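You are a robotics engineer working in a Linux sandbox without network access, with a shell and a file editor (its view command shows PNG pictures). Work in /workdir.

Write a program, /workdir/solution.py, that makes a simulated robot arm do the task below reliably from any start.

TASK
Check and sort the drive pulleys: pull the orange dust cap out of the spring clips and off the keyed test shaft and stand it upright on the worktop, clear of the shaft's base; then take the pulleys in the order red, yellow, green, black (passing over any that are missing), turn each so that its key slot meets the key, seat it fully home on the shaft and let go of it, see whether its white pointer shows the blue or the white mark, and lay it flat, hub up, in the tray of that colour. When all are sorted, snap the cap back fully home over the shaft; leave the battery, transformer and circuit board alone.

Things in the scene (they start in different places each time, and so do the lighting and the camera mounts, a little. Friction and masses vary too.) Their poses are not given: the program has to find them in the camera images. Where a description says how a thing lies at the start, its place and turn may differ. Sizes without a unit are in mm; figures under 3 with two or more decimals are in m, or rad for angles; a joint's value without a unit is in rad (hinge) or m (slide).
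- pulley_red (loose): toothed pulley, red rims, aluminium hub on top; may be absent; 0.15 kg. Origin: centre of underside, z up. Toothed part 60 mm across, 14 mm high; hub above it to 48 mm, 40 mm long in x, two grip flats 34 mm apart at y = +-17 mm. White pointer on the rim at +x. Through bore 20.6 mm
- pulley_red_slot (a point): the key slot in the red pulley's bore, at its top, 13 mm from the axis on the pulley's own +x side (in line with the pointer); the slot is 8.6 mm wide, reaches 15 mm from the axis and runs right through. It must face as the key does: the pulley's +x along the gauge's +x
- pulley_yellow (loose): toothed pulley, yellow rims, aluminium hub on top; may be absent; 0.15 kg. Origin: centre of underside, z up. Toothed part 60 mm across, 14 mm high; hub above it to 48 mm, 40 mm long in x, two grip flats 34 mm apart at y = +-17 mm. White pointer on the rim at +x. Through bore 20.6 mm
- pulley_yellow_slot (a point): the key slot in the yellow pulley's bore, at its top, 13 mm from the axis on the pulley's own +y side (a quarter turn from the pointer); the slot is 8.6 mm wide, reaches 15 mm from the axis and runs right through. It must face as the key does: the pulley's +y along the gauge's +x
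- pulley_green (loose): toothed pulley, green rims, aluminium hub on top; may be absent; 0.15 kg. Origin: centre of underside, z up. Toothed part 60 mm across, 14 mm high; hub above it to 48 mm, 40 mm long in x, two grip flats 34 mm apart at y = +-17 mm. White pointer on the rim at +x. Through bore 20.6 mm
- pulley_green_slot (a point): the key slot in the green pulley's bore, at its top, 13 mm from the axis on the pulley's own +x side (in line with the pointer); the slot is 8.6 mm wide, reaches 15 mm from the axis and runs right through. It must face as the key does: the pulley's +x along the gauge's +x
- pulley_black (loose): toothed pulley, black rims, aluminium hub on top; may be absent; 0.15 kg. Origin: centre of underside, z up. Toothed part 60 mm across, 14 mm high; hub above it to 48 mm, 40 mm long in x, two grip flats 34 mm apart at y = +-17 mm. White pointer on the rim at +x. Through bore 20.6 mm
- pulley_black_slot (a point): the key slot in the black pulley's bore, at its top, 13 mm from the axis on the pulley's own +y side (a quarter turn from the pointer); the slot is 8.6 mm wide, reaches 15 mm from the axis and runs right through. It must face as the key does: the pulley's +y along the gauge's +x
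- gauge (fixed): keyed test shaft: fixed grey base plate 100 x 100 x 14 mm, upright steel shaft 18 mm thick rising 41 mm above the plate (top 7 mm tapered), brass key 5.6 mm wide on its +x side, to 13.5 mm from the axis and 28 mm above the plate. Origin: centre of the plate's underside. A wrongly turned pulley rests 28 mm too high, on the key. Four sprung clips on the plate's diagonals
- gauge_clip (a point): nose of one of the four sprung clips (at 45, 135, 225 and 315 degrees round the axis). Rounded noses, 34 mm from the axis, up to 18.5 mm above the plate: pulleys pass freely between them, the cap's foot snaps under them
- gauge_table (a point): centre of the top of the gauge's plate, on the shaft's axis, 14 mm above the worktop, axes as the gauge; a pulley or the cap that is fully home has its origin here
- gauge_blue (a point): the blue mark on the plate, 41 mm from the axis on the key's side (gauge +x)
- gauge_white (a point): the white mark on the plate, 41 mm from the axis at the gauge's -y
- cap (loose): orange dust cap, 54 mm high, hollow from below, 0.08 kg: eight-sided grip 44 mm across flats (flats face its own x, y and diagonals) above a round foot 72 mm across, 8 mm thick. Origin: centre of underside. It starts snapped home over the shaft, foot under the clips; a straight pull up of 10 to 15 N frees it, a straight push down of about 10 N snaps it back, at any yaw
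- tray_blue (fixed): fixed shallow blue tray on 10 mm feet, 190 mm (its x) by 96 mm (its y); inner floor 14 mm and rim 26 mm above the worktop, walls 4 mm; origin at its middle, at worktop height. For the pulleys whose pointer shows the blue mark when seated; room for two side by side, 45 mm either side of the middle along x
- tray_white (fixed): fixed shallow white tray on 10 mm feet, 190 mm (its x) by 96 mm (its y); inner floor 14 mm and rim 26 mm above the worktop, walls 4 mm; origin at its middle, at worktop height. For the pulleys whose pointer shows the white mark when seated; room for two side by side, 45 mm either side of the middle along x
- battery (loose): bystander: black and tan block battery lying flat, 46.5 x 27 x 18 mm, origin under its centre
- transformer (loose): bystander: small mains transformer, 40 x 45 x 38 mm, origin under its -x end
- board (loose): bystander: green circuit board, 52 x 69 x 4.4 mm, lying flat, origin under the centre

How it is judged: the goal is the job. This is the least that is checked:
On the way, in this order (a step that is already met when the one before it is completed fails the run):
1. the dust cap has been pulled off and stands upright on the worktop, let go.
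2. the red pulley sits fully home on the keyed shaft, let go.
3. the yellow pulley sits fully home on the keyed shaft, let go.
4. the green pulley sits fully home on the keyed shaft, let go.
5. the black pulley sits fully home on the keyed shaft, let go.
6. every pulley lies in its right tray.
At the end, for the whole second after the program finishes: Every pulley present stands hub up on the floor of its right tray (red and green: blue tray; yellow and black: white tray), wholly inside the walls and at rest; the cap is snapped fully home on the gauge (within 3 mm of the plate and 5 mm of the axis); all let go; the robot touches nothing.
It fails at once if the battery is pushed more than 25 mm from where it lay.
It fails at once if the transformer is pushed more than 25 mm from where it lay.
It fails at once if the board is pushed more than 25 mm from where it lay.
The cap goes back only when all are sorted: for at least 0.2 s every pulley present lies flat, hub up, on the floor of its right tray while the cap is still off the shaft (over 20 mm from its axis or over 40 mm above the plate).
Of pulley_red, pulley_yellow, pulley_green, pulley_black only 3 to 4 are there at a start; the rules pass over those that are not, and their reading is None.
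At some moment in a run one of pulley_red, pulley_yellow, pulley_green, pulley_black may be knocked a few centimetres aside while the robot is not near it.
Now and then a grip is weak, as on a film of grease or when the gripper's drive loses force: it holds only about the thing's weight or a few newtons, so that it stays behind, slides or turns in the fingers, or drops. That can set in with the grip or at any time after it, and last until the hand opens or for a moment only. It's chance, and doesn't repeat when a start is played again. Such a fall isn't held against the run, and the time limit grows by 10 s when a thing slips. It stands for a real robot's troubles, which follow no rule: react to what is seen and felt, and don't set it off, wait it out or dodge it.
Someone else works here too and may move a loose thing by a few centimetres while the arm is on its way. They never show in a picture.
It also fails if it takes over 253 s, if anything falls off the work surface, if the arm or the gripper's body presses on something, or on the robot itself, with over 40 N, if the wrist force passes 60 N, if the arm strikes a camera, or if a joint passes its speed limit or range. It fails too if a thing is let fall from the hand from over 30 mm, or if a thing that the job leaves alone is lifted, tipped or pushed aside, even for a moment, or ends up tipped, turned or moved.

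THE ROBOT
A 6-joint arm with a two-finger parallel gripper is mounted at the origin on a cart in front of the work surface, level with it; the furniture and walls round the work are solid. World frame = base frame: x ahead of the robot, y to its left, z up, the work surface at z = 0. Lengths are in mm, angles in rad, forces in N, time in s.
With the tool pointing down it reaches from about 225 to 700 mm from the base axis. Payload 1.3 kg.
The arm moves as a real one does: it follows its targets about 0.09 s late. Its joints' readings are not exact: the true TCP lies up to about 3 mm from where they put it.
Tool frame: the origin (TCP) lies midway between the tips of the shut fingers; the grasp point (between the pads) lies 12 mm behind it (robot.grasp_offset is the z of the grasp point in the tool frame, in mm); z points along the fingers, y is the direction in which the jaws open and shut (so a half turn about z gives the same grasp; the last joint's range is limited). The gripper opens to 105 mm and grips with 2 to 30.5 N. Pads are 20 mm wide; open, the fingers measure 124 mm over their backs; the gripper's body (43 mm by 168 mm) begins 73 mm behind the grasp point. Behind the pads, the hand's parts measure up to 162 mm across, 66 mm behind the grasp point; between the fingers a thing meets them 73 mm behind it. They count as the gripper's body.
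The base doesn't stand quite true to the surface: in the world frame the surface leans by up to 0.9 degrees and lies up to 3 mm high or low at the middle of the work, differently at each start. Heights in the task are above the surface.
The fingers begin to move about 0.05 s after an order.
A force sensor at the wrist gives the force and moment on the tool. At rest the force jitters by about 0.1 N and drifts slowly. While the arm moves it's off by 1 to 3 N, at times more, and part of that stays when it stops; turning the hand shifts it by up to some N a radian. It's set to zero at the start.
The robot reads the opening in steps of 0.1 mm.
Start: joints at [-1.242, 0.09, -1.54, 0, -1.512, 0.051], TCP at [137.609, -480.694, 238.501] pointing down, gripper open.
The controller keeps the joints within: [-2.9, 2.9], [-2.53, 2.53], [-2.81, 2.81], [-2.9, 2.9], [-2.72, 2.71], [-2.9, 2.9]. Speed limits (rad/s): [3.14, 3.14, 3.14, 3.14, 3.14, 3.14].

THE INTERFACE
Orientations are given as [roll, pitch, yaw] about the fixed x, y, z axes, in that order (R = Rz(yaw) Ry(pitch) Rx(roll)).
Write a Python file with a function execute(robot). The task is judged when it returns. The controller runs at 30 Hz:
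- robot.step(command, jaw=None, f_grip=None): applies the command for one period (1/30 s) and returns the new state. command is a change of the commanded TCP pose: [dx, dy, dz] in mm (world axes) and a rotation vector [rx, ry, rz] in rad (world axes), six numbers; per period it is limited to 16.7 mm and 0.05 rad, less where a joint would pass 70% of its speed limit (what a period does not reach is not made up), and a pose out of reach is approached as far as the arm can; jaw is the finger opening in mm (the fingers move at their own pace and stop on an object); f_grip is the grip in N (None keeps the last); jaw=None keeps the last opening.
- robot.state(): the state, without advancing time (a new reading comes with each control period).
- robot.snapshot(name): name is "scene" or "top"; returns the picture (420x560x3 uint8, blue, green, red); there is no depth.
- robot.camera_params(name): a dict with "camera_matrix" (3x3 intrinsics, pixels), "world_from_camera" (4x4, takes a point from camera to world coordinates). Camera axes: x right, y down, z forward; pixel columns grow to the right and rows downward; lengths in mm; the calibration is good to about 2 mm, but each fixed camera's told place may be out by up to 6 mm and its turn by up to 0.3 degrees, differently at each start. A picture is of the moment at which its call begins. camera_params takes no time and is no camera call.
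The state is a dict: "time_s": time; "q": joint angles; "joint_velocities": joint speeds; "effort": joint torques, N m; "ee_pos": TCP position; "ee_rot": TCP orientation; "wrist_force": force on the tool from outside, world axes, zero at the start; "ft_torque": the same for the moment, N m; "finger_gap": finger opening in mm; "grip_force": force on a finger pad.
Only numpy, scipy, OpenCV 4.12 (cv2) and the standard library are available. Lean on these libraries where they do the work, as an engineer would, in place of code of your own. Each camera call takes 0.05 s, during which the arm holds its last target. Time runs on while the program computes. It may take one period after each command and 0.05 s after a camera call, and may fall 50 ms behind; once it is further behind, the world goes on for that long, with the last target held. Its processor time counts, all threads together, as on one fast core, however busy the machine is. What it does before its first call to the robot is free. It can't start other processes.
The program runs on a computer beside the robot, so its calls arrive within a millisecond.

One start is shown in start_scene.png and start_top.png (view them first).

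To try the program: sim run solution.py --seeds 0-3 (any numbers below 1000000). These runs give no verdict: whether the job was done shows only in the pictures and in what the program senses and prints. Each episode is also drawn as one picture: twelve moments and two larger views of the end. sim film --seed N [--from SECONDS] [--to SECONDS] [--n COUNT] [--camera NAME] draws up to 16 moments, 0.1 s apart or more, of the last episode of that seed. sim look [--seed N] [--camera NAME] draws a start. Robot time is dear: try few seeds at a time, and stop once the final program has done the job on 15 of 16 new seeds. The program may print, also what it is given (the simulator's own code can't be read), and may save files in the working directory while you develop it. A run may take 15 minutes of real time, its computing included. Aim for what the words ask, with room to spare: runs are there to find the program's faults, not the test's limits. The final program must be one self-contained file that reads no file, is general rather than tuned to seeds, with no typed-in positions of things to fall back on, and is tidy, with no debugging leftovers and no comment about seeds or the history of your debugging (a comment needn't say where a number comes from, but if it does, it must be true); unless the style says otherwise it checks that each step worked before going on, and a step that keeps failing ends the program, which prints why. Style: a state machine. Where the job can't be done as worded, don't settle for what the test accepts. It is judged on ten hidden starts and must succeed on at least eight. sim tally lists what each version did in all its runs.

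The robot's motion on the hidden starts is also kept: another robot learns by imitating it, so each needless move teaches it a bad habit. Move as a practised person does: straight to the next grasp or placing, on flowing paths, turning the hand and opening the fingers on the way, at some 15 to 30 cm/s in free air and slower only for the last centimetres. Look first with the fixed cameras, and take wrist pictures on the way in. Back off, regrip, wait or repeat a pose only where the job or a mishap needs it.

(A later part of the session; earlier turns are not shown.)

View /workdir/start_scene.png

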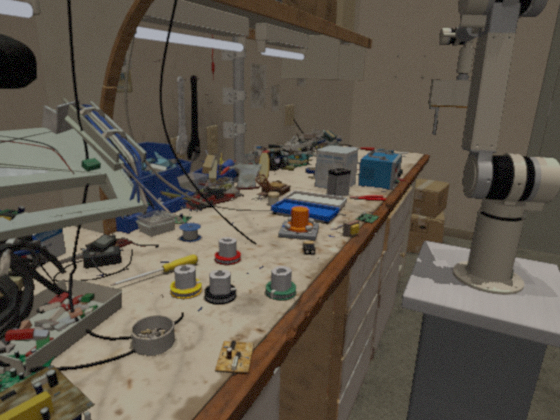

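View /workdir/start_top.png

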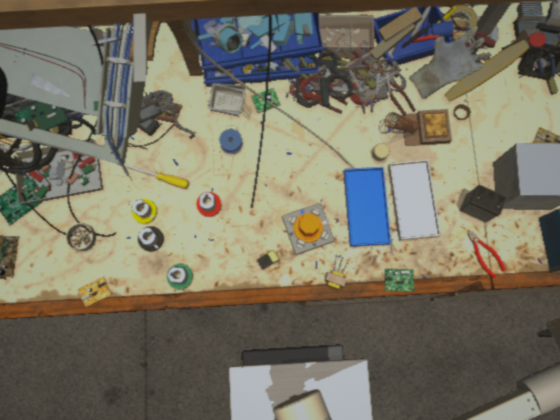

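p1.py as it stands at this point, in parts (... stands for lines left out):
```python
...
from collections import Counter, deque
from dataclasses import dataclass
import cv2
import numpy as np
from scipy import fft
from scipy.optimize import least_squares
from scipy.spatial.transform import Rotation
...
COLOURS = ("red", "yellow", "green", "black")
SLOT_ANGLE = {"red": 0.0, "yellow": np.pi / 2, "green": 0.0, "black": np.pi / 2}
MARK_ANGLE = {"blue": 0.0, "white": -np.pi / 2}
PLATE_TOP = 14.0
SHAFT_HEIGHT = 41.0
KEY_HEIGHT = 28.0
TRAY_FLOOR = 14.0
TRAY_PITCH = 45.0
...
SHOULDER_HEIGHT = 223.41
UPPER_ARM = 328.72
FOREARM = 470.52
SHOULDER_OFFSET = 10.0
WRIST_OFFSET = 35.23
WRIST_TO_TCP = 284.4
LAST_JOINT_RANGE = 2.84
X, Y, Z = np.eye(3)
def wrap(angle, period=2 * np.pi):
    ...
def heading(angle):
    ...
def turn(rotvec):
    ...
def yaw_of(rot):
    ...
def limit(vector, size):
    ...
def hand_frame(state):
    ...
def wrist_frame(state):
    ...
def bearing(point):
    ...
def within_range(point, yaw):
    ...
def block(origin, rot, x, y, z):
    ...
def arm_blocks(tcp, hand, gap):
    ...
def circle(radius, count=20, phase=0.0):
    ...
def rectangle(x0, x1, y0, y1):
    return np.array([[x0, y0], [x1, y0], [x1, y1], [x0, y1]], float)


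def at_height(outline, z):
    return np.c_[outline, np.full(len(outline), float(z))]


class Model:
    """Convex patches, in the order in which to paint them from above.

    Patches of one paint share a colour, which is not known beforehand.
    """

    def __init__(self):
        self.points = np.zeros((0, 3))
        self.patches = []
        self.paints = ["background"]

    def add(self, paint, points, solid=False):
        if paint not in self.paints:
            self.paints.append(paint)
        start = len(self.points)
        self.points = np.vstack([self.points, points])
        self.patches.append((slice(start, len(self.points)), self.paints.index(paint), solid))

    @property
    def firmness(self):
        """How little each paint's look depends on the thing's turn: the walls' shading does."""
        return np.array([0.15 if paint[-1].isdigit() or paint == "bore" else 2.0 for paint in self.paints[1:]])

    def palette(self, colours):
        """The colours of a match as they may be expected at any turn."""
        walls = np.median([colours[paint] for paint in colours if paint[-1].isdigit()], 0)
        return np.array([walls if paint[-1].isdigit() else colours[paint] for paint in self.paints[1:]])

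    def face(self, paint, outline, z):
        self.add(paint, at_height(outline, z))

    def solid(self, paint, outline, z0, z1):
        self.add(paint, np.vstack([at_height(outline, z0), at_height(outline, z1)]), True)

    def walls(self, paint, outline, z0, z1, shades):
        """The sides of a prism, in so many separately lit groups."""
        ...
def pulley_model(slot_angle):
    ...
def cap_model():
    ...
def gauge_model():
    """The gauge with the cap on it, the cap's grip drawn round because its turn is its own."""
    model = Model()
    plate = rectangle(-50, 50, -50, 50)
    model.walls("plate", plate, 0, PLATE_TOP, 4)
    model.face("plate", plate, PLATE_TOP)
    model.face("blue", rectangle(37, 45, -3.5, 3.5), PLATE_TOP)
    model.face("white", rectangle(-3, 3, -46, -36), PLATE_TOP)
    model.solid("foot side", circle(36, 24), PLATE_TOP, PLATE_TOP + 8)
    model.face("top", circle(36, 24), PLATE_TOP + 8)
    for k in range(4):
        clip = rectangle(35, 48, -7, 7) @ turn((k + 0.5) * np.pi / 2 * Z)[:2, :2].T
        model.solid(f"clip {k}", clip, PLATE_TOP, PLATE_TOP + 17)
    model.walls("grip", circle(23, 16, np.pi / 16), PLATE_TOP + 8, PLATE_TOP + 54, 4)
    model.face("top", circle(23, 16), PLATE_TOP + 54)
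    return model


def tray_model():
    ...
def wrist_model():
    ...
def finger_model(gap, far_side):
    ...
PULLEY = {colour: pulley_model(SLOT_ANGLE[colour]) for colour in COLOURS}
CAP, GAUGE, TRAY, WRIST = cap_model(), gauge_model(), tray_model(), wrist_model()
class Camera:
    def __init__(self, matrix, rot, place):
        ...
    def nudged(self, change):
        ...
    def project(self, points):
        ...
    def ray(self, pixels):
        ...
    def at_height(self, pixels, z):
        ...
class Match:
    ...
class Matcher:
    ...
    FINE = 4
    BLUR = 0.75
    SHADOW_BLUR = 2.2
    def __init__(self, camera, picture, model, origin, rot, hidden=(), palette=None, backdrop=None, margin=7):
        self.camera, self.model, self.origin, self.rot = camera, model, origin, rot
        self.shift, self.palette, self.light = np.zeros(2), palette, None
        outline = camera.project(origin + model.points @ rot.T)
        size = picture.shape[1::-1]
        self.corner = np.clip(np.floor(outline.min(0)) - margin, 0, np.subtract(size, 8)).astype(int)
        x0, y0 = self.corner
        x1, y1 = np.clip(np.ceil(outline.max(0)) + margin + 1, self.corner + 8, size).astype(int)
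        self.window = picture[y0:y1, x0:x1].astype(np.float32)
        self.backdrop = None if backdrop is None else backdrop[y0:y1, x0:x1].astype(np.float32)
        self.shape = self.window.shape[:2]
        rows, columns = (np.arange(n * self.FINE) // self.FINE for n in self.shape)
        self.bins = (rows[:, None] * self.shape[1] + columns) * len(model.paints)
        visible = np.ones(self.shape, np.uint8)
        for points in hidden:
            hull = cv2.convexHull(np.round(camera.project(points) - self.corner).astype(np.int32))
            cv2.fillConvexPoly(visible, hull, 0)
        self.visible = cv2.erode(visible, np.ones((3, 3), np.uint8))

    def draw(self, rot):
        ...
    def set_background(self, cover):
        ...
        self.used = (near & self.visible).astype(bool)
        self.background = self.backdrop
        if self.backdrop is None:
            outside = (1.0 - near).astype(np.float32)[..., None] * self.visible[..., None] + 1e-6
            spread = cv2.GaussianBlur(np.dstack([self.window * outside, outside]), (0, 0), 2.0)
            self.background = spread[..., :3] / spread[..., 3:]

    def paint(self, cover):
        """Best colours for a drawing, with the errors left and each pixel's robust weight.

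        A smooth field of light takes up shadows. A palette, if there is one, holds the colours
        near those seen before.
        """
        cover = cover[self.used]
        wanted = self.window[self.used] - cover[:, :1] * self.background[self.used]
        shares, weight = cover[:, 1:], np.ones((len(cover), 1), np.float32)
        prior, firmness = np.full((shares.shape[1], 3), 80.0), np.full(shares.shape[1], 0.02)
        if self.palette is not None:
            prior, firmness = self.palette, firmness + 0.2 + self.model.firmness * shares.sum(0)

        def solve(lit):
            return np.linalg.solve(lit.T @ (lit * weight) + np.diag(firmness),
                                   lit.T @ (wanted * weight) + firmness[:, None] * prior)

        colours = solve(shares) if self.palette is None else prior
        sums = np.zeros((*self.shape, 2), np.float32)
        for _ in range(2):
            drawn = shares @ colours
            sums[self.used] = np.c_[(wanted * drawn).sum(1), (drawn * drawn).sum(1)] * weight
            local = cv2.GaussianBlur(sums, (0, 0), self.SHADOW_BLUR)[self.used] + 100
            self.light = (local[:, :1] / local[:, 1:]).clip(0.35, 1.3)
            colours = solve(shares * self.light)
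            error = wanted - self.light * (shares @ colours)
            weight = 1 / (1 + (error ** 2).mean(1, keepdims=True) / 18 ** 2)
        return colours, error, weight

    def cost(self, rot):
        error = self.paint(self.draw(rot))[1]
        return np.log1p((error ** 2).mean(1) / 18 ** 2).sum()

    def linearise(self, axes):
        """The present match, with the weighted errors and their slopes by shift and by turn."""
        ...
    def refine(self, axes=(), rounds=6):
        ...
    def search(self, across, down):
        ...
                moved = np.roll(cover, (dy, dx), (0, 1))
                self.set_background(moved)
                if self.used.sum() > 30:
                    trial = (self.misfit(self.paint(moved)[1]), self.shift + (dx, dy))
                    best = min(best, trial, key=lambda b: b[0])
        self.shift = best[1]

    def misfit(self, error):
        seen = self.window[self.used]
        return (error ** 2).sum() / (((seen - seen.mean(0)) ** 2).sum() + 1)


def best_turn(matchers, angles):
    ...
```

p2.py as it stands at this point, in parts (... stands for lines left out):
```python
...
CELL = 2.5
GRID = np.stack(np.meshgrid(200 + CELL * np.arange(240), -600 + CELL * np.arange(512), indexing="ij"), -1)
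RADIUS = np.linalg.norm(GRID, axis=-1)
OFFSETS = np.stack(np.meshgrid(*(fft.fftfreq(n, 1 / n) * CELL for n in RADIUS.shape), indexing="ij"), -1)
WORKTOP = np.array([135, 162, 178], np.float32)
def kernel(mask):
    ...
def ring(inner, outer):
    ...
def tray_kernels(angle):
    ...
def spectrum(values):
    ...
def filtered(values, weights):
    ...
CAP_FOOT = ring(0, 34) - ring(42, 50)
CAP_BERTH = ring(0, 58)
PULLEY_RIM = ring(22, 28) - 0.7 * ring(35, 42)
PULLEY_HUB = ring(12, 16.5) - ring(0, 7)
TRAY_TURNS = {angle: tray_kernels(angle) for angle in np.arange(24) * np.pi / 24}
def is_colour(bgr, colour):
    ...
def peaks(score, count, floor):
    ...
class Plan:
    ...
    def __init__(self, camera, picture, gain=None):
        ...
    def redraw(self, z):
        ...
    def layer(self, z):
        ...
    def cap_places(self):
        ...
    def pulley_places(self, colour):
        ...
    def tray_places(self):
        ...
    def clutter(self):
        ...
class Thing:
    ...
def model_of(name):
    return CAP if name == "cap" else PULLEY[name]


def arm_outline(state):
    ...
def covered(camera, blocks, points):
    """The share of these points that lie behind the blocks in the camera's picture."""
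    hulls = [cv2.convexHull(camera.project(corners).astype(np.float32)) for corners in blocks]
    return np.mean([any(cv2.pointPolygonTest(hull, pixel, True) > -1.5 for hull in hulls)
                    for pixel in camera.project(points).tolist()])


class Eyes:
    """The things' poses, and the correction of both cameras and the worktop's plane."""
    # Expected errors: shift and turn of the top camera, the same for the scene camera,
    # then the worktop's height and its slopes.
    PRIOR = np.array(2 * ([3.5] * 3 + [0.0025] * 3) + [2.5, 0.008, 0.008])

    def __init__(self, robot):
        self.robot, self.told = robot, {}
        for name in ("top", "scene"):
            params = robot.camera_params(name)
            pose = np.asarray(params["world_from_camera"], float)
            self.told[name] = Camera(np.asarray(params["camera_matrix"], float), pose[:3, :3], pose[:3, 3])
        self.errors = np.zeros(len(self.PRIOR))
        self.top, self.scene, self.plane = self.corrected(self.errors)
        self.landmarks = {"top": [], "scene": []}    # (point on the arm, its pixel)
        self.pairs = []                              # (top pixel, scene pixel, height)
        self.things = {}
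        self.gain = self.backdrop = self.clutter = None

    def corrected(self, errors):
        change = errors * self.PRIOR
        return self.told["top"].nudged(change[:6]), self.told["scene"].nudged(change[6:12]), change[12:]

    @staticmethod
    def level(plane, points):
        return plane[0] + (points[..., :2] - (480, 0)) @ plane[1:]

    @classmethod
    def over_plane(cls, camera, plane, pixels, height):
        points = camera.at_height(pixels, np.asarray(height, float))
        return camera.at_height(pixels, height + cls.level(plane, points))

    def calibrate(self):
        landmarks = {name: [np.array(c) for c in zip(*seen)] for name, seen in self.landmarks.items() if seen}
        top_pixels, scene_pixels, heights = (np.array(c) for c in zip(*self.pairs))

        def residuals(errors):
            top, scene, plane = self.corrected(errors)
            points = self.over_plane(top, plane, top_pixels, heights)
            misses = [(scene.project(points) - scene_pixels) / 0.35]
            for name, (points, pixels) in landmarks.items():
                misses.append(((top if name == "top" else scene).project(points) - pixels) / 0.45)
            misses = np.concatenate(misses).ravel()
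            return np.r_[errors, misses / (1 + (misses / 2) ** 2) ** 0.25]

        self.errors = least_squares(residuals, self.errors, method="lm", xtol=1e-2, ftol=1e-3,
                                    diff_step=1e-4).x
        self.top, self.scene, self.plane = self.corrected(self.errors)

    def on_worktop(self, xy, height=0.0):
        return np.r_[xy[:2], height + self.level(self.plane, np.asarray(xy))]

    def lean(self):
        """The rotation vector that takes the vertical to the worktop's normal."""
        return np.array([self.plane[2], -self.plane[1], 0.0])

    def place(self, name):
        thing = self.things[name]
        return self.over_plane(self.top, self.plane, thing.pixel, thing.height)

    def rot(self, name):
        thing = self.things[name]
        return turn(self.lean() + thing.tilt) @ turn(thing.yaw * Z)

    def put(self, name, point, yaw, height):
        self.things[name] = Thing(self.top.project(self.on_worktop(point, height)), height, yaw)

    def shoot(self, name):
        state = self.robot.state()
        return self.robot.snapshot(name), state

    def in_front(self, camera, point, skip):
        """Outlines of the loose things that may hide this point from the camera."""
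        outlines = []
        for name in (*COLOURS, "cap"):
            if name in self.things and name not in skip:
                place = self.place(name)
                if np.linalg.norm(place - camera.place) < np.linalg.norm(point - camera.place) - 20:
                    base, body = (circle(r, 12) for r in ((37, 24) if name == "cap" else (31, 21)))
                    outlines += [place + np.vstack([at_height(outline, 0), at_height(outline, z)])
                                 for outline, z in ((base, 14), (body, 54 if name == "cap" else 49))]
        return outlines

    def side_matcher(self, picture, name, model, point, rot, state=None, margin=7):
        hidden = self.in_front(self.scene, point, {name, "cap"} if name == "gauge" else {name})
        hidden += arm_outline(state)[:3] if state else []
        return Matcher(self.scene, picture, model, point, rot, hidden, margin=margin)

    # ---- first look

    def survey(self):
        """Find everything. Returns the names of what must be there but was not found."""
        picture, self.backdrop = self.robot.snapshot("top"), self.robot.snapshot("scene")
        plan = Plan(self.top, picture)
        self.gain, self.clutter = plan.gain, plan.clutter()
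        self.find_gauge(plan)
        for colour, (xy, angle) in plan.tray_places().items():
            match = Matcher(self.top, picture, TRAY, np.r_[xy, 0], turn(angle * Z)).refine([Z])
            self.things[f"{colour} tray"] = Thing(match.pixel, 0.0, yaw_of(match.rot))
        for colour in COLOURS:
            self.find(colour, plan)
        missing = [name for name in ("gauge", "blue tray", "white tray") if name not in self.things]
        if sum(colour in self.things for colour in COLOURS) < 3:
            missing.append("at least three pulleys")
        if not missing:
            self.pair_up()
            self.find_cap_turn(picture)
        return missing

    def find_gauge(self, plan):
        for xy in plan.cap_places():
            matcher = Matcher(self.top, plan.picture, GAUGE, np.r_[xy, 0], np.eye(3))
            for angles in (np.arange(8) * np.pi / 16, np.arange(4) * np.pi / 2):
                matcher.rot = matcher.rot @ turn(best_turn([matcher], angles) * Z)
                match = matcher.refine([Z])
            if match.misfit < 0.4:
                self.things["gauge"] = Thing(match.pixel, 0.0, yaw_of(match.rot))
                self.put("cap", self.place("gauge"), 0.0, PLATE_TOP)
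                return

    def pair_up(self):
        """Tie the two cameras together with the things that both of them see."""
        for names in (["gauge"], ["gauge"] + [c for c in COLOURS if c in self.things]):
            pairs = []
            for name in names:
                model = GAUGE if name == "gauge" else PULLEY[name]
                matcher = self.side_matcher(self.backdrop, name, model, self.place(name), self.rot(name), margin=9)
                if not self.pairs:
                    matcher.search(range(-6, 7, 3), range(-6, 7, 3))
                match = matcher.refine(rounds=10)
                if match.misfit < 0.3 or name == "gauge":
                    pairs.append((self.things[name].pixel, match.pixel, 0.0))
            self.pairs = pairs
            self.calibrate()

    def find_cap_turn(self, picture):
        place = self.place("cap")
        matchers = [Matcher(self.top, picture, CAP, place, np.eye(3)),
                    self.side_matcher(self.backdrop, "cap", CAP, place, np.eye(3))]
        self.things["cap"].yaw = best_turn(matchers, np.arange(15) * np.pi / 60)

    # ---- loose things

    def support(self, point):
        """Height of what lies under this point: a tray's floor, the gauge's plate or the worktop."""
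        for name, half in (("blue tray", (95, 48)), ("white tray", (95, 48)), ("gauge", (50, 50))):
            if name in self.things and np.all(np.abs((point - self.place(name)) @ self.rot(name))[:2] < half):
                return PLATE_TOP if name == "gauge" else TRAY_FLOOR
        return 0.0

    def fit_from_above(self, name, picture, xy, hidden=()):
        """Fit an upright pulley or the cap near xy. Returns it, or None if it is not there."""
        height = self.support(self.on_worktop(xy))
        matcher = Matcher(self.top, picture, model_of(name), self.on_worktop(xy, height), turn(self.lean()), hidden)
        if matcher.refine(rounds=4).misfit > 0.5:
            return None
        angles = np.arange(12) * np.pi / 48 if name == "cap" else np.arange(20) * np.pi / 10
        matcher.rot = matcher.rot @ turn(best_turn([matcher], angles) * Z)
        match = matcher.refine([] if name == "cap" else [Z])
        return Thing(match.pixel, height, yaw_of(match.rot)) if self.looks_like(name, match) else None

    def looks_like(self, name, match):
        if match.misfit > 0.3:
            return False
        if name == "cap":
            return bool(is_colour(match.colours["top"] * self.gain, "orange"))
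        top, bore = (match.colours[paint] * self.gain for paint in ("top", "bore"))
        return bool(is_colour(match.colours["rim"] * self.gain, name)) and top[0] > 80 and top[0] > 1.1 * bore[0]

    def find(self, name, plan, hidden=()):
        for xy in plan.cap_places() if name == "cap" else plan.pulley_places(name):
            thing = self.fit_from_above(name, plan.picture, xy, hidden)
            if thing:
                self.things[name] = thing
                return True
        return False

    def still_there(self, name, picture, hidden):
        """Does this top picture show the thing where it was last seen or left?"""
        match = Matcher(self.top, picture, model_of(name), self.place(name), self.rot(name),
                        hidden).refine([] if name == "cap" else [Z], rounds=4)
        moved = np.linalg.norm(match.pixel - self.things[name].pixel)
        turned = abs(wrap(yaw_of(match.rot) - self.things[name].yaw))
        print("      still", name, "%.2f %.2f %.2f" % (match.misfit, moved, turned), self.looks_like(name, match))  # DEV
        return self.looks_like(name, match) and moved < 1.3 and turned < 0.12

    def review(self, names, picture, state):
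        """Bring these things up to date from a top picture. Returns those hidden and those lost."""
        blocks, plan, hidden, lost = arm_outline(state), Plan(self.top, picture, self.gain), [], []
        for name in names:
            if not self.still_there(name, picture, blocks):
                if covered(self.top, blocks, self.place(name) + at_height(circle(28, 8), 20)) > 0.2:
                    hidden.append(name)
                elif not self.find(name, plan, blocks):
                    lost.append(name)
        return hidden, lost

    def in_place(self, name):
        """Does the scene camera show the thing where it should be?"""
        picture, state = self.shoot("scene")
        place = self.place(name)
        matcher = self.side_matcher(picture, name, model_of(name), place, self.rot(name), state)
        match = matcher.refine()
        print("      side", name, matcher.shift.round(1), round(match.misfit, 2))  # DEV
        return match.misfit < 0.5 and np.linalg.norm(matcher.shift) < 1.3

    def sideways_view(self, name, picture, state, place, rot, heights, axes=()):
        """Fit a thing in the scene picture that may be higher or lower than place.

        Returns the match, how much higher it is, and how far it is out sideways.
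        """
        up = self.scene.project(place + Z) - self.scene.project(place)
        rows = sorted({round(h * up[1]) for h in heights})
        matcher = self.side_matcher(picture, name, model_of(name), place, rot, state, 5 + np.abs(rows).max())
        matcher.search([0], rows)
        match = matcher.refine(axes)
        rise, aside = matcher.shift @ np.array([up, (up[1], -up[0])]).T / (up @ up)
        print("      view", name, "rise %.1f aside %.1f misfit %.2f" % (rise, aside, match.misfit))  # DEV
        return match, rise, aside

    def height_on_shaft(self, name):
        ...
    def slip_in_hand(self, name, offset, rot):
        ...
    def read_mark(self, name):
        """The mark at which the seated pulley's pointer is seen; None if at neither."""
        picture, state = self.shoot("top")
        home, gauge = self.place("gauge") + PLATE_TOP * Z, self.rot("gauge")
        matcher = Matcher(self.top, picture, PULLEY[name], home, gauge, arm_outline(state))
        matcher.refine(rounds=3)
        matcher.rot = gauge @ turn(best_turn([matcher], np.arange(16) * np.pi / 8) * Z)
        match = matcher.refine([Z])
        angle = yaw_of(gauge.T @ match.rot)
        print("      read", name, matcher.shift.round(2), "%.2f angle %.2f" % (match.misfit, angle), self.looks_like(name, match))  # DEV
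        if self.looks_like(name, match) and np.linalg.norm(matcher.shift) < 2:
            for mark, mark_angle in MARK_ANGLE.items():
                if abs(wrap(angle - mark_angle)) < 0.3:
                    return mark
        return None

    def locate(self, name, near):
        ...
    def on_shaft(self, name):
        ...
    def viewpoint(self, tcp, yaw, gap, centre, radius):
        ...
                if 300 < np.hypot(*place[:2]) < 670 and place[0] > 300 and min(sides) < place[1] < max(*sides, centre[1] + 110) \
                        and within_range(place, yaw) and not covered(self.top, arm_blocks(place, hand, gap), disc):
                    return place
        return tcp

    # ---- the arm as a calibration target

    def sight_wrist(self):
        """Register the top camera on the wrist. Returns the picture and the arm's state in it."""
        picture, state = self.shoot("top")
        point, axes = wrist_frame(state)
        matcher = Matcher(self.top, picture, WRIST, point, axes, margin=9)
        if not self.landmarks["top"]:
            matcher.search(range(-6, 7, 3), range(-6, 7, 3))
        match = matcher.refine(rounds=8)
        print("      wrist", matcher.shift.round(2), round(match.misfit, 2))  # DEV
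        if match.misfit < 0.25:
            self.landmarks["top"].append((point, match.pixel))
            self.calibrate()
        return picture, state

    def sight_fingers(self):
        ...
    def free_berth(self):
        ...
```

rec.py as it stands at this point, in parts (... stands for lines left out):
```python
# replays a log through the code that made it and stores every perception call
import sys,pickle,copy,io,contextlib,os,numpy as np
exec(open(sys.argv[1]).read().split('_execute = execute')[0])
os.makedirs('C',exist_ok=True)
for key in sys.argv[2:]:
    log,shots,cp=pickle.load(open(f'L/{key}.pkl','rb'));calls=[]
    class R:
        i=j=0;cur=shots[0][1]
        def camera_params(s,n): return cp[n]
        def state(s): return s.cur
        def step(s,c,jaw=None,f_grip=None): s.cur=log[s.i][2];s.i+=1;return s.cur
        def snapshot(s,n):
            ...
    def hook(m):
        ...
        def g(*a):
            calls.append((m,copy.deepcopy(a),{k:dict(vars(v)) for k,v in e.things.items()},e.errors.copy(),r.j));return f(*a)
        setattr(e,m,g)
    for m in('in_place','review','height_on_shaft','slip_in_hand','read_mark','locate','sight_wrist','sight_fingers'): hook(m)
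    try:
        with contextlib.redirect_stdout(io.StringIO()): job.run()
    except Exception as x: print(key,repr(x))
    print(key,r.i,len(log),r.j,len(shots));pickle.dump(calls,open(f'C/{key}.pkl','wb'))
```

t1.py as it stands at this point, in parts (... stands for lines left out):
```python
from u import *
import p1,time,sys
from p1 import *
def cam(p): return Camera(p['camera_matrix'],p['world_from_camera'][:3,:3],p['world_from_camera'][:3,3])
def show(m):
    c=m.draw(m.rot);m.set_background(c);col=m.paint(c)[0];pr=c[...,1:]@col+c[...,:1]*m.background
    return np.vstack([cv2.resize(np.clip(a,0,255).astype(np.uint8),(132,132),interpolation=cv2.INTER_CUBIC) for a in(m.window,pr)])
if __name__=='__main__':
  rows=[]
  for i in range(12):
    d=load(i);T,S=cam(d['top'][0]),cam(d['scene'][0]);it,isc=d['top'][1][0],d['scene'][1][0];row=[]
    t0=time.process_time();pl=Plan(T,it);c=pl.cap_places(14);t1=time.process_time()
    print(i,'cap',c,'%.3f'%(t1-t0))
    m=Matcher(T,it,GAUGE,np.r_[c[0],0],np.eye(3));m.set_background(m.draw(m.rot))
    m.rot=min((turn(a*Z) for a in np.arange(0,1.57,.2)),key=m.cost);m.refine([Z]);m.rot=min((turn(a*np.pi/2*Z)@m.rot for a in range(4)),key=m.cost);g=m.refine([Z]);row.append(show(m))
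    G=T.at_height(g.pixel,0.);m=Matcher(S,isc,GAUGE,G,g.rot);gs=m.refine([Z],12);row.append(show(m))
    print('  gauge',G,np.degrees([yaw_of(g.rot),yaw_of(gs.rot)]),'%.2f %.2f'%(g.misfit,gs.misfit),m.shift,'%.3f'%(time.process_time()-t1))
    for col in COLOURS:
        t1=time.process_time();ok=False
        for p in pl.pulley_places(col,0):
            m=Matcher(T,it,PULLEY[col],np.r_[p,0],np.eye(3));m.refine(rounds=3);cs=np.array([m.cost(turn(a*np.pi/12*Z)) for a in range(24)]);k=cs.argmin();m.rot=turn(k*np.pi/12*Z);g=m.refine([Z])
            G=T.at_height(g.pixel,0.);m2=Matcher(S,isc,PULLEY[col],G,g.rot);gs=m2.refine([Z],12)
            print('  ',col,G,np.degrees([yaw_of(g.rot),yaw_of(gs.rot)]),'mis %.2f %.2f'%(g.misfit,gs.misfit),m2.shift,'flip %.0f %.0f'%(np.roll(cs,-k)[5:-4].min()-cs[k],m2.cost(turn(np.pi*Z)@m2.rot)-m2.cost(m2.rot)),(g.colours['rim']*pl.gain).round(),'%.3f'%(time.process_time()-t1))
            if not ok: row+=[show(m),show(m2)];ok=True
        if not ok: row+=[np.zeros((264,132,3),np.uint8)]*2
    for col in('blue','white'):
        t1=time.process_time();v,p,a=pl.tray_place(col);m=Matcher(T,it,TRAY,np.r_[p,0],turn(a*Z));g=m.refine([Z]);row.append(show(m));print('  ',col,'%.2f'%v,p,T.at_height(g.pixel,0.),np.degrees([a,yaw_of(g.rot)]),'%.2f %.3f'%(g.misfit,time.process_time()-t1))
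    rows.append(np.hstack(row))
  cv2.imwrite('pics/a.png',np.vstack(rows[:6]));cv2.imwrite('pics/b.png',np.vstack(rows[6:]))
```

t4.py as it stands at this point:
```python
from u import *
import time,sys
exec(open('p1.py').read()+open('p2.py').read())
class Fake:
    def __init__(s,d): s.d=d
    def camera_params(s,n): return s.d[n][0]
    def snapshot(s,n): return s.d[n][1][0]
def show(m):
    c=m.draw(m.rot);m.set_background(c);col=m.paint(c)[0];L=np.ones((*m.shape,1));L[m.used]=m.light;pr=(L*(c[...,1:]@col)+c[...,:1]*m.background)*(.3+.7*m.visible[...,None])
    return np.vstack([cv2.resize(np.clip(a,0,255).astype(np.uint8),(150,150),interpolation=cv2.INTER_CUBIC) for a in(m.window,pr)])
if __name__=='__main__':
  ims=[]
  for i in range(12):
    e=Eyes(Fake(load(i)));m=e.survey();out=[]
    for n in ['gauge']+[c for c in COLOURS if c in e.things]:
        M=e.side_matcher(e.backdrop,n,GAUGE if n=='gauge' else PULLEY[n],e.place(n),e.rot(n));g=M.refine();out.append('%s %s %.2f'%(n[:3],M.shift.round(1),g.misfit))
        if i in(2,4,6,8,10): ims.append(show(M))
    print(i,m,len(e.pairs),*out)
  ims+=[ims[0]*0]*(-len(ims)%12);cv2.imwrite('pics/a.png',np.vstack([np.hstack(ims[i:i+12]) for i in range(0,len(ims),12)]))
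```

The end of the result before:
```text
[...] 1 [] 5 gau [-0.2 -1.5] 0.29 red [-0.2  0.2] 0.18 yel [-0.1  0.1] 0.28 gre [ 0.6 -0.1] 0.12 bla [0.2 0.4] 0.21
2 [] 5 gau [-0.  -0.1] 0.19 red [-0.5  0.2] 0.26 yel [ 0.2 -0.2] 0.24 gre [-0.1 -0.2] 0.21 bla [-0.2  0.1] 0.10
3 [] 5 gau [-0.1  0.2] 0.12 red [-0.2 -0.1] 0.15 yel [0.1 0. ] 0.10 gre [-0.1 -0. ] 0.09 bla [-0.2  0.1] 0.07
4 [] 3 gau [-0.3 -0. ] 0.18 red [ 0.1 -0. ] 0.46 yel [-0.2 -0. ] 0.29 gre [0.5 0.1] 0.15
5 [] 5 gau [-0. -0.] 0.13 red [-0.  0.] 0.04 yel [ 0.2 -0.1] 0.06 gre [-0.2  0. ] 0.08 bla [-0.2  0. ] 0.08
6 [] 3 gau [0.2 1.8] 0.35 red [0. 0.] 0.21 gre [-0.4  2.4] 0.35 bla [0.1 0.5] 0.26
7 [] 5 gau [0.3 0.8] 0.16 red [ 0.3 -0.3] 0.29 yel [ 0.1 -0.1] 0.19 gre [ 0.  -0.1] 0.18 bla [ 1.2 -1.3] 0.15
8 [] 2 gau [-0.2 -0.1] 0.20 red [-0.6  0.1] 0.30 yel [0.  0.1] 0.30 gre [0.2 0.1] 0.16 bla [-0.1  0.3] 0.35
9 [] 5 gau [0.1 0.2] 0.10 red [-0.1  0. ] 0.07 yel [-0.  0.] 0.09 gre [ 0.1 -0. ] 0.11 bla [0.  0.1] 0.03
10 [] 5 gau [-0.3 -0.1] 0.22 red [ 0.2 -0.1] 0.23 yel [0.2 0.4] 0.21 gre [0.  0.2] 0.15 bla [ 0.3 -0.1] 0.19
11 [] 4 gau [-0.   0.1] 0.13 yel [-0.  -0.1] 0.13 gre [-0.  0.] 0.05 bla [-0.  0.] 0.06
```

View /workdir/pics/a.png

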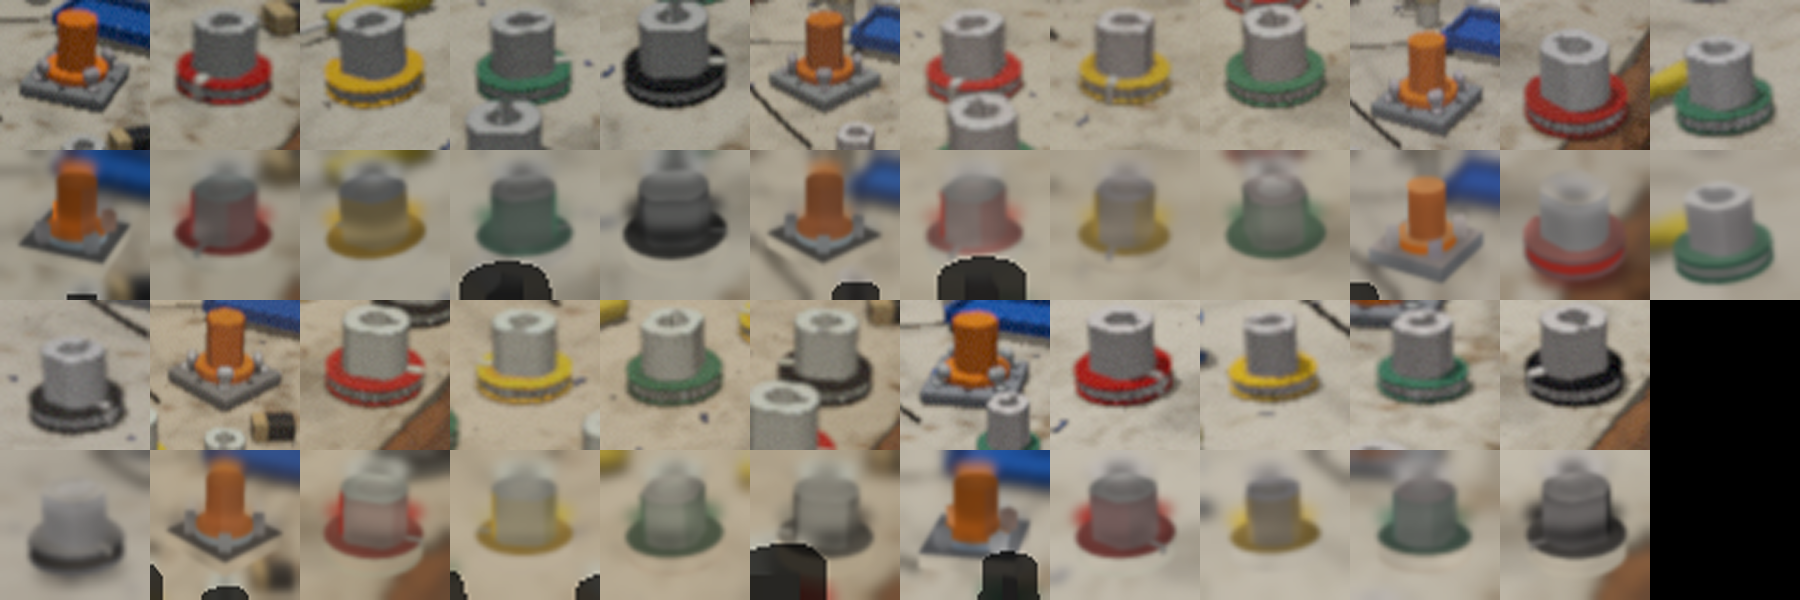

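```bash
cd /workdir; python3 - <<'E'
s=open('p1.py').read()
a=s.index("    @property\n    def firmness");b=s.index("    def face(self")
s=s[:a]+'''    def palette(self, colours):
        """Every paint's expected colour, and how firmly, from the measured colours of the upper faces."""
        rules = [SHADED.get(paint.rstrip(" 0123456789") if paint[-1].isdigit() else paint, (paint, 1.0, 2.0))
                 for paint in self.paints[1:]]
        return (np.array([colours[source] * shade for source, shade, _ in rules]),
                np.array([firmness for _, _, firmness in rules]))

'''+s[b:]
s=s.replace("class Model:",'''# Paints whose brightness depends on how they face the light: (paint of like hue, shade, firmness).
SHADED = {"hub": ("top", 0.65, 0.15), "teeth": ("top", 0.4, 0.15), "bore": ("top", 0.5, 0.15),
          "rim side": ("rim", 0.7, 0.4), "grip": ("top", 0.65, 0.3), "foot side": ("top", 0.7, 0.3),
          "hollow": ("top", 0.4, 0.15), "edge": ("plate", 0.6, 0.15), "clip": ("plate", 1.0, 0.05)}


class Model:''')
s=s.replace('model.walls("plate", plate','model.walls("edge", plate')
a=s.index("    def paint(self");b=s.index("    def cost(self")
s=s[:a]+'''    def paint(self, cover):
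        """Best colours for a drawing, with the errors left and each pixel's robust weight.

        With a palette the colours are held near it, and a smooth field of light takes up shadows.
        """
        cover = cover[self.used]
        wanted = self.window[self.used] - cover[:, :1] * self.background[self.used]
        shares, weight = cover[:, 1:], np.ones((len(cover), 1), np.float32)
        prior, firmness = np.full((shares.shape[1], 3), 80.0), np.full(shares.shape[1], 0.02)
        if self.palette:
            prior, firmness = self.palette[0], 0.2 + self.palette[1] * shares.sum(0)
        colours, sums = prior, np.zeros((*self.shape, 2), np.float32)
        for _ in range(2):
            if self.palette:
                drawn = shares @ colours
                sums[self.used] = np.c_[(wanted * drawn).sum(1), (drawn * drawn).sum(1)] * weight
                local = cv2.GaussianBlur(sums, (0, 0), self.SHADOW_BLUR)[self.used] + 100
                self.light = (local[:, :1] / local[:, 1:]).clip(0.35, 1.3)
            lit = shares * self.light
            colours = np.linalg.solve(lit.T @ (lit * weight) + np.diag(firmness),
                                      lit.T @ (wanted * weight) + firmness[:, None] * prior)
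            error = wanted - lit @ colours
            weight = 1 / (1 + (error ** 2).mean(1, keepdims=True) / 18 ** 2)
        return colours, error, weight

'''+s[b:]
s=s.replace("np.zeros(2), palette, None","np.zeros(2), palette, 1.0")
open('p1.py','w').write(s)

s=open('p2.py').read()
s=s.replace('''    return CAP if name == "cap" else PULLEY[name]''','''    return {"cap": CAP, "gauge": GAUGE, **PULLEY}[name]''')
s=s.replace("        self.things = {}\n","        self.things = {}\n        self.palettes = {}                           # by camera and thing\n")
a=s.index("    def in_front");b=s.index("    # ---- first look")
s=s[:a]+'''    def in_front(self, name, point):
        """Outlines of the things that may hide this one, at this point, from the scene camera."""
        parts = []
        for other in self.things:
            place, rot = self.place(other), self.rot(other)
            if other == name or (other, name) == ("cap", "gauge"):
                continue
            if other == "gauge":
                parts += [block(place, rot @ turn((k + 0.5) * np.pi / 2 * Z), (34, 48), (-7, 7), (0, 33))
                          for k in range(4)]
            elif other.endswith("tray"):
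                if self.support(point) == TRAY_FLOOR and np.linalg.norm(point - place) < 100:
                    parts += [block(place, rot, (x - 48, x + 48), (y - 2, y + 2), (0, 26))
                              for x in (-47, 47) for y in (-46, 46)]
            else:
                sizes = ((37, 8), (24, 54)) if other == "cap" else ((31, 14), (21, 48))
                parts += [place + np.vstack([at_height(circle(radius, 12), z) for z in (0, top)]) @ rot.T
                          for radius, top in sizes]
        toward = (self.scene.place - point) * (1, 1, 0)
        return [part for part in parts if (part.mean(0) - point) @ toward > 15 * np.linalg.norm(toward)]

    def top_matcher(self, name, picture, point, rot, hidden=()):
        return Matcher(self.top, picture, model_of(name), point, rot, hidden, self.palettes.get(("top", name)))

    def side_matcher(self, name, picture, point, rot, state=None, margin=7):
        hidden = self.in_front(name, point) + (arm_outline(state)[:3] if state else [])
        palette = self.palettes.get(("scene", name), self.palettes["top", name])
        return Matcher(self.scene, picture, model_of(name), point, rot, hidden, palette, margin=margin)

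    def learn_colours(self, camera, name, match):
        self.palettes[camera, name] = model_of(name).palette(match.colours)
        if name == "gauge":
            self.palettes[camera, "cap"] = CAP.palette(match.colours)

'''+s[b:]
s=s.replace('''                self.put("cap", self.place("gauge"), 0.0, PLATE_TOP)
''','''                self.put("cap", self.place("gauge"), 0.0, PLATE_TOP)
                self.learn_colours("top", "gauge", match)
''')
a=s.index("    def pair_up");b=s.index("    # ---- loose things")
s=s[:a]+'''    def pair_up(self):
        """Tie the two cameras together with the things that both of them see, the gauge first."""
        for names in (["gauge"], ["gauge"] + [c for c in COLOURS if c in self.things]):
            pairs = []
            for name in names:
                matcher = self.side_matcher(name, self.backdrop, self.place(name), self.rot(name), margin=10)
                if not self.pairs:
                    matcher.search(range(-6, 7, 3), range(-6, 7, 2))
                matcher.refine()
                matcher.palette, matcher.light = None, 1.0
                match = matcher.refine()
                if match.misfit < 0.25 or name == "gauge":
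                    pairs.append((self.things[name].pixel, match.pixel, 0.0))
                    if matcher.visible.mean() > 0.85:
                        self.learn_colours("scene", name, match)
            self.pairs = pairs
            self.calibrate()

    def find_cap_turn(self, picture):
        place = self.place("cap")
        matchers = [Matcher(self.top, picture, CAP, place, np.eye(3)),
                    Matcher(self.scene, self.backdrop, CAP, place, np.eye(3), self.in_front("cap", place))]
        self.things["cap"].yaw = best_turn(matchers, np.arange(15) * np.pi / 60)

'''+s[b:]
a=s.index("    def fit_from_above");b=s.index("    def review")
s=s[:a]+'''    def fit_from_above(self, name, picture, xy, hidden=()):
        """Fit an upright pulley or the cap near xy, and note its pose. Returns whether it is there."""
        height = self.support(self.on_worktop(xy))
        matcher = self.top_matcher(name, picture, self.on_worktop(xy, height), turn(self.lean()), hidden)
        if matcher.refine(rounds=4).misfit > 0.5:
            return False
        angles = np.arange(12) * np.pi / 48 if name == "cap" else np.arange(20) * np.pi / 10
        matcher.rot = matcher.rot @ turn(best_turn([matcher], angles) * Z)
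        match = matcher.refine([] if name == "cap" else [Z])
        print("      fit", name, xy, "%.2f" % match.misfit, self.looks_like(name, matcher, match))  # DEV
        if not self.looks_like(name, matcher, match):
            return False
        self.things[name] = Thing(match.pixel, height, yaw_of(match.rot))
        if not matcher.palette:
            self.learn_colours("top", name, match)
        return True

    def looks_like(self, name, matcher, match):
        """Is this a good fit, and are the picture's own colours under it the thing's?"""
        if match.misfit > 0.3:
            return False
        seen = matcher.seen_colours()
        if name == "cap":
            return bool(is_colour(seen["top"] * self.gain, "orange"))
        rim, top, bore = (seen[paint] * self.gain for paint in ("rim", "top", "bore"))
        return bool(is_colour(rim, name)) and top[0] > 60 and top[0] > 1.05 * bore[0]

    def find(self, name, plan, hidden=()):
        places = plan.cap_places() if name == "cap" else plan.pulley_places(name)
        return any(self.fit_from_above(name, plan.picture, xy, hidden) for xy in places)

    def still_there(self, name, picture, hidden):
        """Does this top picture show the thing where it was last seen or left?"""
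        matcher = self.top_matcher(name, picture, self.place(name), self.rot(name), hidden)
        match = matcher.refine([] if name == "cap" else [Z], rounds=4)
        moved = np.linalg.norm(matcher.shift)
        turned = abs(wrap(yaw_of(match.rot) - self.things[name].yaw))
        print("      still", name, "%.2f %.2f %.2f" % (match.misfit, moved, turned), self.looks_like(name, matcher, match))  # DEV
        return self.looks_like(name, matcher, match) and moved < 1.3 and turned < 0.12

'''+s[b:]
s=s.replace("self.side_matcher(picture, name, model_of(name), place,","self.side_matcher(name, picture, place,")
s=s.replace("Matcher(self.top, picture, PULLEY[name], home, gauge, arm_outline(state))","self.top_matcher(name, picture, home, gauge, arm_outline(state))").replace("self.looks_like(name, match)","self.looks_like(name, matcher, match)")
open('p2.py','w').write(s)
s=open('p1.py').read()
s=s.replace("    def misfit(self",'''    def seen_colours(self):
        """The paints' colours as the picture alone gives them."""
        palette, self.palette, self.light = self.palette, None, 1.0
        colours = self.paint(self.draw(self.rot))[0]
        self.palette = palette
        return dict(zip(self.model.paints[1:], colours))

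    def misfit(self''')
open('p1.py','w').write(s)
E
sed -i "s/e.side_matcher(e.backdrop,n,GAUGE if n=='gauge' else PULLEY\[n\],/e.side_matcher(n,e.backdrop,/" t4.py; OPENBLAS_NUM_THREADS=1 python3 t4.py | grep -v 'fit.*True'
cat > t5.py <<'E'
from t4 import *
import io,contextlib
ims=[];last=[None]
_r=Matcher.refine
def r(self,*a,**k): last[0]=self;return _r(self,*a,**k)
Matcher.refine=r
want=sys.argv[1].split(',')
for key in sys.argv[2:]:
    log,shots,cp=pickle.load(open(f'L/{key}.pkl','rb'));calls=pickle.load(open(f'C/{key}.pkl','rb'))
    class R:
        j=0
        def camera_params(s,n): return cp[n]
        def state(s): return shots[s.j][1]
        def snapshot(s,n):
            while shots[s.j][0]!=n: s.j+=1
            s.j+=1;return shots[s.j-1][2]
    rb=R();e=Eyes(rb)
    with contextlib.redirect_stdout(io.StringIO()): e.survey()
    print(key)
    for m,a,things,err,j in calls:
        if m not in want: continue
        e.things={k:Thing(**v) for k,v in things.items()};e.errors=err;e.top,e.scene,e.plane=e.corrected(err);rb.j=j
        b=io.StringIO()
        with contextlib.redirect_stdout(b):
            try: o=getattr(e,m)(*a)
            except IndexError: o='noshot'
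        t=shots[min(j,len(shots)-1)][1]['time_s'];print('%.1f'%t,m,' | '.join(x.strip() for x in b.getvalue().splitlines()),'=>',o if m!='sight_wrist' else '')
        im=show(last[0]);cv2.putText(im,'%.1f'%t,(2,12),0,.45,(255,255,255));ims.append(im)
ims=ims[:60];ims+=[ims[0]*0]*(-len(ims)%12);cv2.imwrite('pics/b.png',np.vstack([np.hstack(ims[i:i+12]) for i in range(0,len(ims),12)]))
E
OPENBLAS_NUM_THREADS=1 python3 t5.py in_place,height_on_shaft,slip_in_hand,read_mark,locate 216_25_1371 250_48_1346
```

View /workdir/pics/b.png

```text
0 [] 5 gau [0.  0.2] 0.15 red [-0.   0.1] 0.07 yel [-0.   0.2] 0.06 gre [-0.   0.3] 0.05 bla [-0.2  0.1] 0.09
1 [] 5 gau [-0.1  0. ] 0.17 red [-0.  -0.3] 0.11 yel [ 0.1 -0.2] 0.09 gre [ 0.1 -0.2] 0.07 bla [0. 0.] 0.05
2 [] 5 gau [-0.  -0.2] 0.16 red [-0.1  0.1] 0.06 yel [-0.1 -0.3] 0.07 gre [-0.1 -0. ] 0.07 bla [-0.  0.] 0.04
3 [] 5 gau [-0.1  0.3] 0.13 red [-0.2 -0.1] 0.16 yel [-0.1  0.2] 0.11 gre [-0.1  0.1] 0.09 bla [-0.1  0.1] 0.08
      fit black [ 205. -590.] 0.43 False
      fit black [ 505. -540.] 0.32 False
4 [] 4 gau [-0.3 -0. ] 0.14 red [-0.1  0.1] 0.04 yel [ 0.1 -0.3] 0.07 gre [0.2 0.1] 0.05
5 [] 5 gau [ 0. -0.] 0.15 red [-0.1  0.1] 0.07 yel [ 0.2 -0. ] 0.07 gre [-0.2  0.1] 0.11 bla [-0.1 -0. ] 0.11
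      fit yellow [555.   -7.5] 0.46 False
6 [] 4 gau [0.2 0.1] 0.14 red [0.1 0.1] 0.04 gre [-0.1  0.2] 0.05 bla [0.1 0. ] 0.04
7 [] 5 gau [0.1 0.2] 0.10 red [0.  0.1] 0.08 yel [-0.2  0.1] 0.07 gre [-0.2  0.2] 0.03 bla [-0.1 -0.2] 0.06
8 [] 5 gau [-0.  -0.1] 0.13 red [-0. -0.] 0.07 yel [ 0.1 -0. ] 0.06 gre [-0.1  0. ] 0.03 bla [-0.  -0.1] 0.04
9 [] 5 gau [0.1 0.2] 0.10 red [-0.   0.1] 0.09 yel [0. 0.] 0.11 gre [ 0.1 -0. ] 0.13 bla [0.  0.2] 0.03
10 [] 5 gau [-0.  -0.1] 0.14 red [0.  0.1] 0.06 yel [0.  0.1] 0.07 gre [0.1 0. ] 0.09 bla [ 0.3 -0.1] 0.05
      fit red [ 757.5 -180. ] 0.20 False
11 [] 4 gau [-0.1  0.1] 0.14 yel [ 0.  -0.1] 0.15 gre [ 0.  -0.1] 0.06 bla [ 0. -0.] 0.07
216_25_1371
4.3 slip_in_hand view cap rise -1.3 aside -0.7 misfit 0.12 | swing 0.02 => (0.0, np.False_)
7.8 in_place side red [-0.4 -0.9] 0.49 => True
10.6 locate fit red [685. 215.] 0.08 True => True
11.4 in_place side red [-0.2 -0.2] 0.14 => True
15.2 slip_in_hand view red rise 0.3 aside -1.7 misfit 0.17 | swing 0.02 => (0.0, np.False_)
18.5 locate fit red [452.5 -12.5] 0.09 True | view red rise 0.3 aside -1.5 misfit 0.10 => True
18.6 height_on_shaft view red rise 0.3 aside -1.5 misfit 0.10 => 0.27054562331325266
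20.7 slip_in_hand view red rise 0.2 aside -1.4 misfit 0.18 | swing 0.00 => (0.0, np.False_)
20.7 slip_in_hand view red rise 0.4 aside -1.2 misfit 0.15 | swing 0.01 => (0.0, np.False_)
23.7 read_mark read red [ 0.13 -0.24] 0.10 angle 0.00 True => blue
23.8 height_on_shaft view red rise 1.1 aside 0.5 misfit 0.19 => 1.1252926476242657
25.6 slip_in_hand view red rise -0.1 aside -1.6 misfit 0.18 | swing -0.02 => (0.0, np.False_)
31.1 in_place side yellow [-0.1  0.1] 0.11 => True
34.1 slip_in_hand view yellow rise -1.8 aside 0.9 misfit 0.25 | swing -0.04 => (0.0, np.False_)
37.0 read_mark read yellow [-0.89 -0.18] 0.15 angle -1.58 True => white
37.1 height_on_shaft view yellow rise 0.2 aside 0.2 misfit 0.22 => 0.2129880919349139
37.8 locate  => False
38.7 locate fit yellow [452.5 -10. ] 0.12 True => noshot
250_48_1346
4.3 slip_in_hand view cap rise 0.2 aside -1.0 misfit 0.25 | swing 0.02 => (0.0, np.False_)
7.5 in_place side red [ 0.1 -0.5] 0.2 => True
10.2 slip_in_hand view red rise 0.8 aside -0.3 misfit 0.15 | swing 0.02 => (0.0, np.False_)
13.2 read_mark read red [-0.12 -0.2 ] 0.08 angle 0.00 True => blue
13.2 height_on_shaft view red rise 0.6 aside 0.9 misfit 0.12 => 0.6043987260291818
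15.0 slip_in_hand view red rise 0.6 aside 0.5 misfit 0.16 | swing 0.02 => (0.0, np.False_)
19.0 in_place side yellow [ 0.2 -0.2] 0.13 => True
21.9 slip_in_hand view yellow rise -3.1 aside -0.3 misfit 0.25 | swing -0.13 => (0.0, np.True_)
24.9 read_mark read yellow [-0.03  0.08] 0.08 angle -1.59 True => white
24.9 height_on_shaft view yellow rise -0.2 aside -0.1 misfit 0.15 => -0.23299641807861704
26.8 slip_in_hand view yellow rise -2.0 aside -0.7 misfit 0.42 | swing -0.12 => (0.0, np.False_)
32.3 in_place side green [ 0.  -0.2] 0.11 => True
35.5 slip_in_hand view green rise -1.5 aside -0.4 misfit 0.14 | swing 0.02 => (0.0, np.False_)
38.5 read_mark read green [-0.05 -0.29] 0.11 angle 0.00 True => blue
38.5 height_on_shaft view green rise 0.3 aside 1.2 misfit 0.13 => 0.3351385157415432
40.3 slip_in_hand view green rise 0.6 aside 0.8 misfit 0.18 | swing 0.02 => (0.0, np.False_)
44.2 in_place side black [-0.3  0.4] 0.09 => True
46.8 in_place side green [0.1 0. ] 0.17 => True
49.3 locate fit green [ 505.  -172.5] 0.08 True => True
49.9 in_place side green [ 0.  -0.3] 0.21 => True
52.5 locate fit green [ 507.5 -172.5] 0.08 True => True
53.0 in_place side green [-0.  -0.2] 0.22 => True
55.6 locate fit green [ 507.5 -172.5] 0.08 True => True
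56.2 in_place side green [-0.  -0.3] 0.2 => True
58.7 locate fit green [ 507.5 -172.5] 0.08 True => True
59.3 in_place side green [-0.1 -0.2] 0.22 => True
61.9 locate fit green [ 507.5 -172.5] 0.08 True => True
62.4 in_place side green [-0.1 -0.1] 0.2 => True
65.0 locate fit green [ 507.5 -172.5] 0.09 True => True
65.6 in_place side green [-0.  -0.2] 0.21 => True
```

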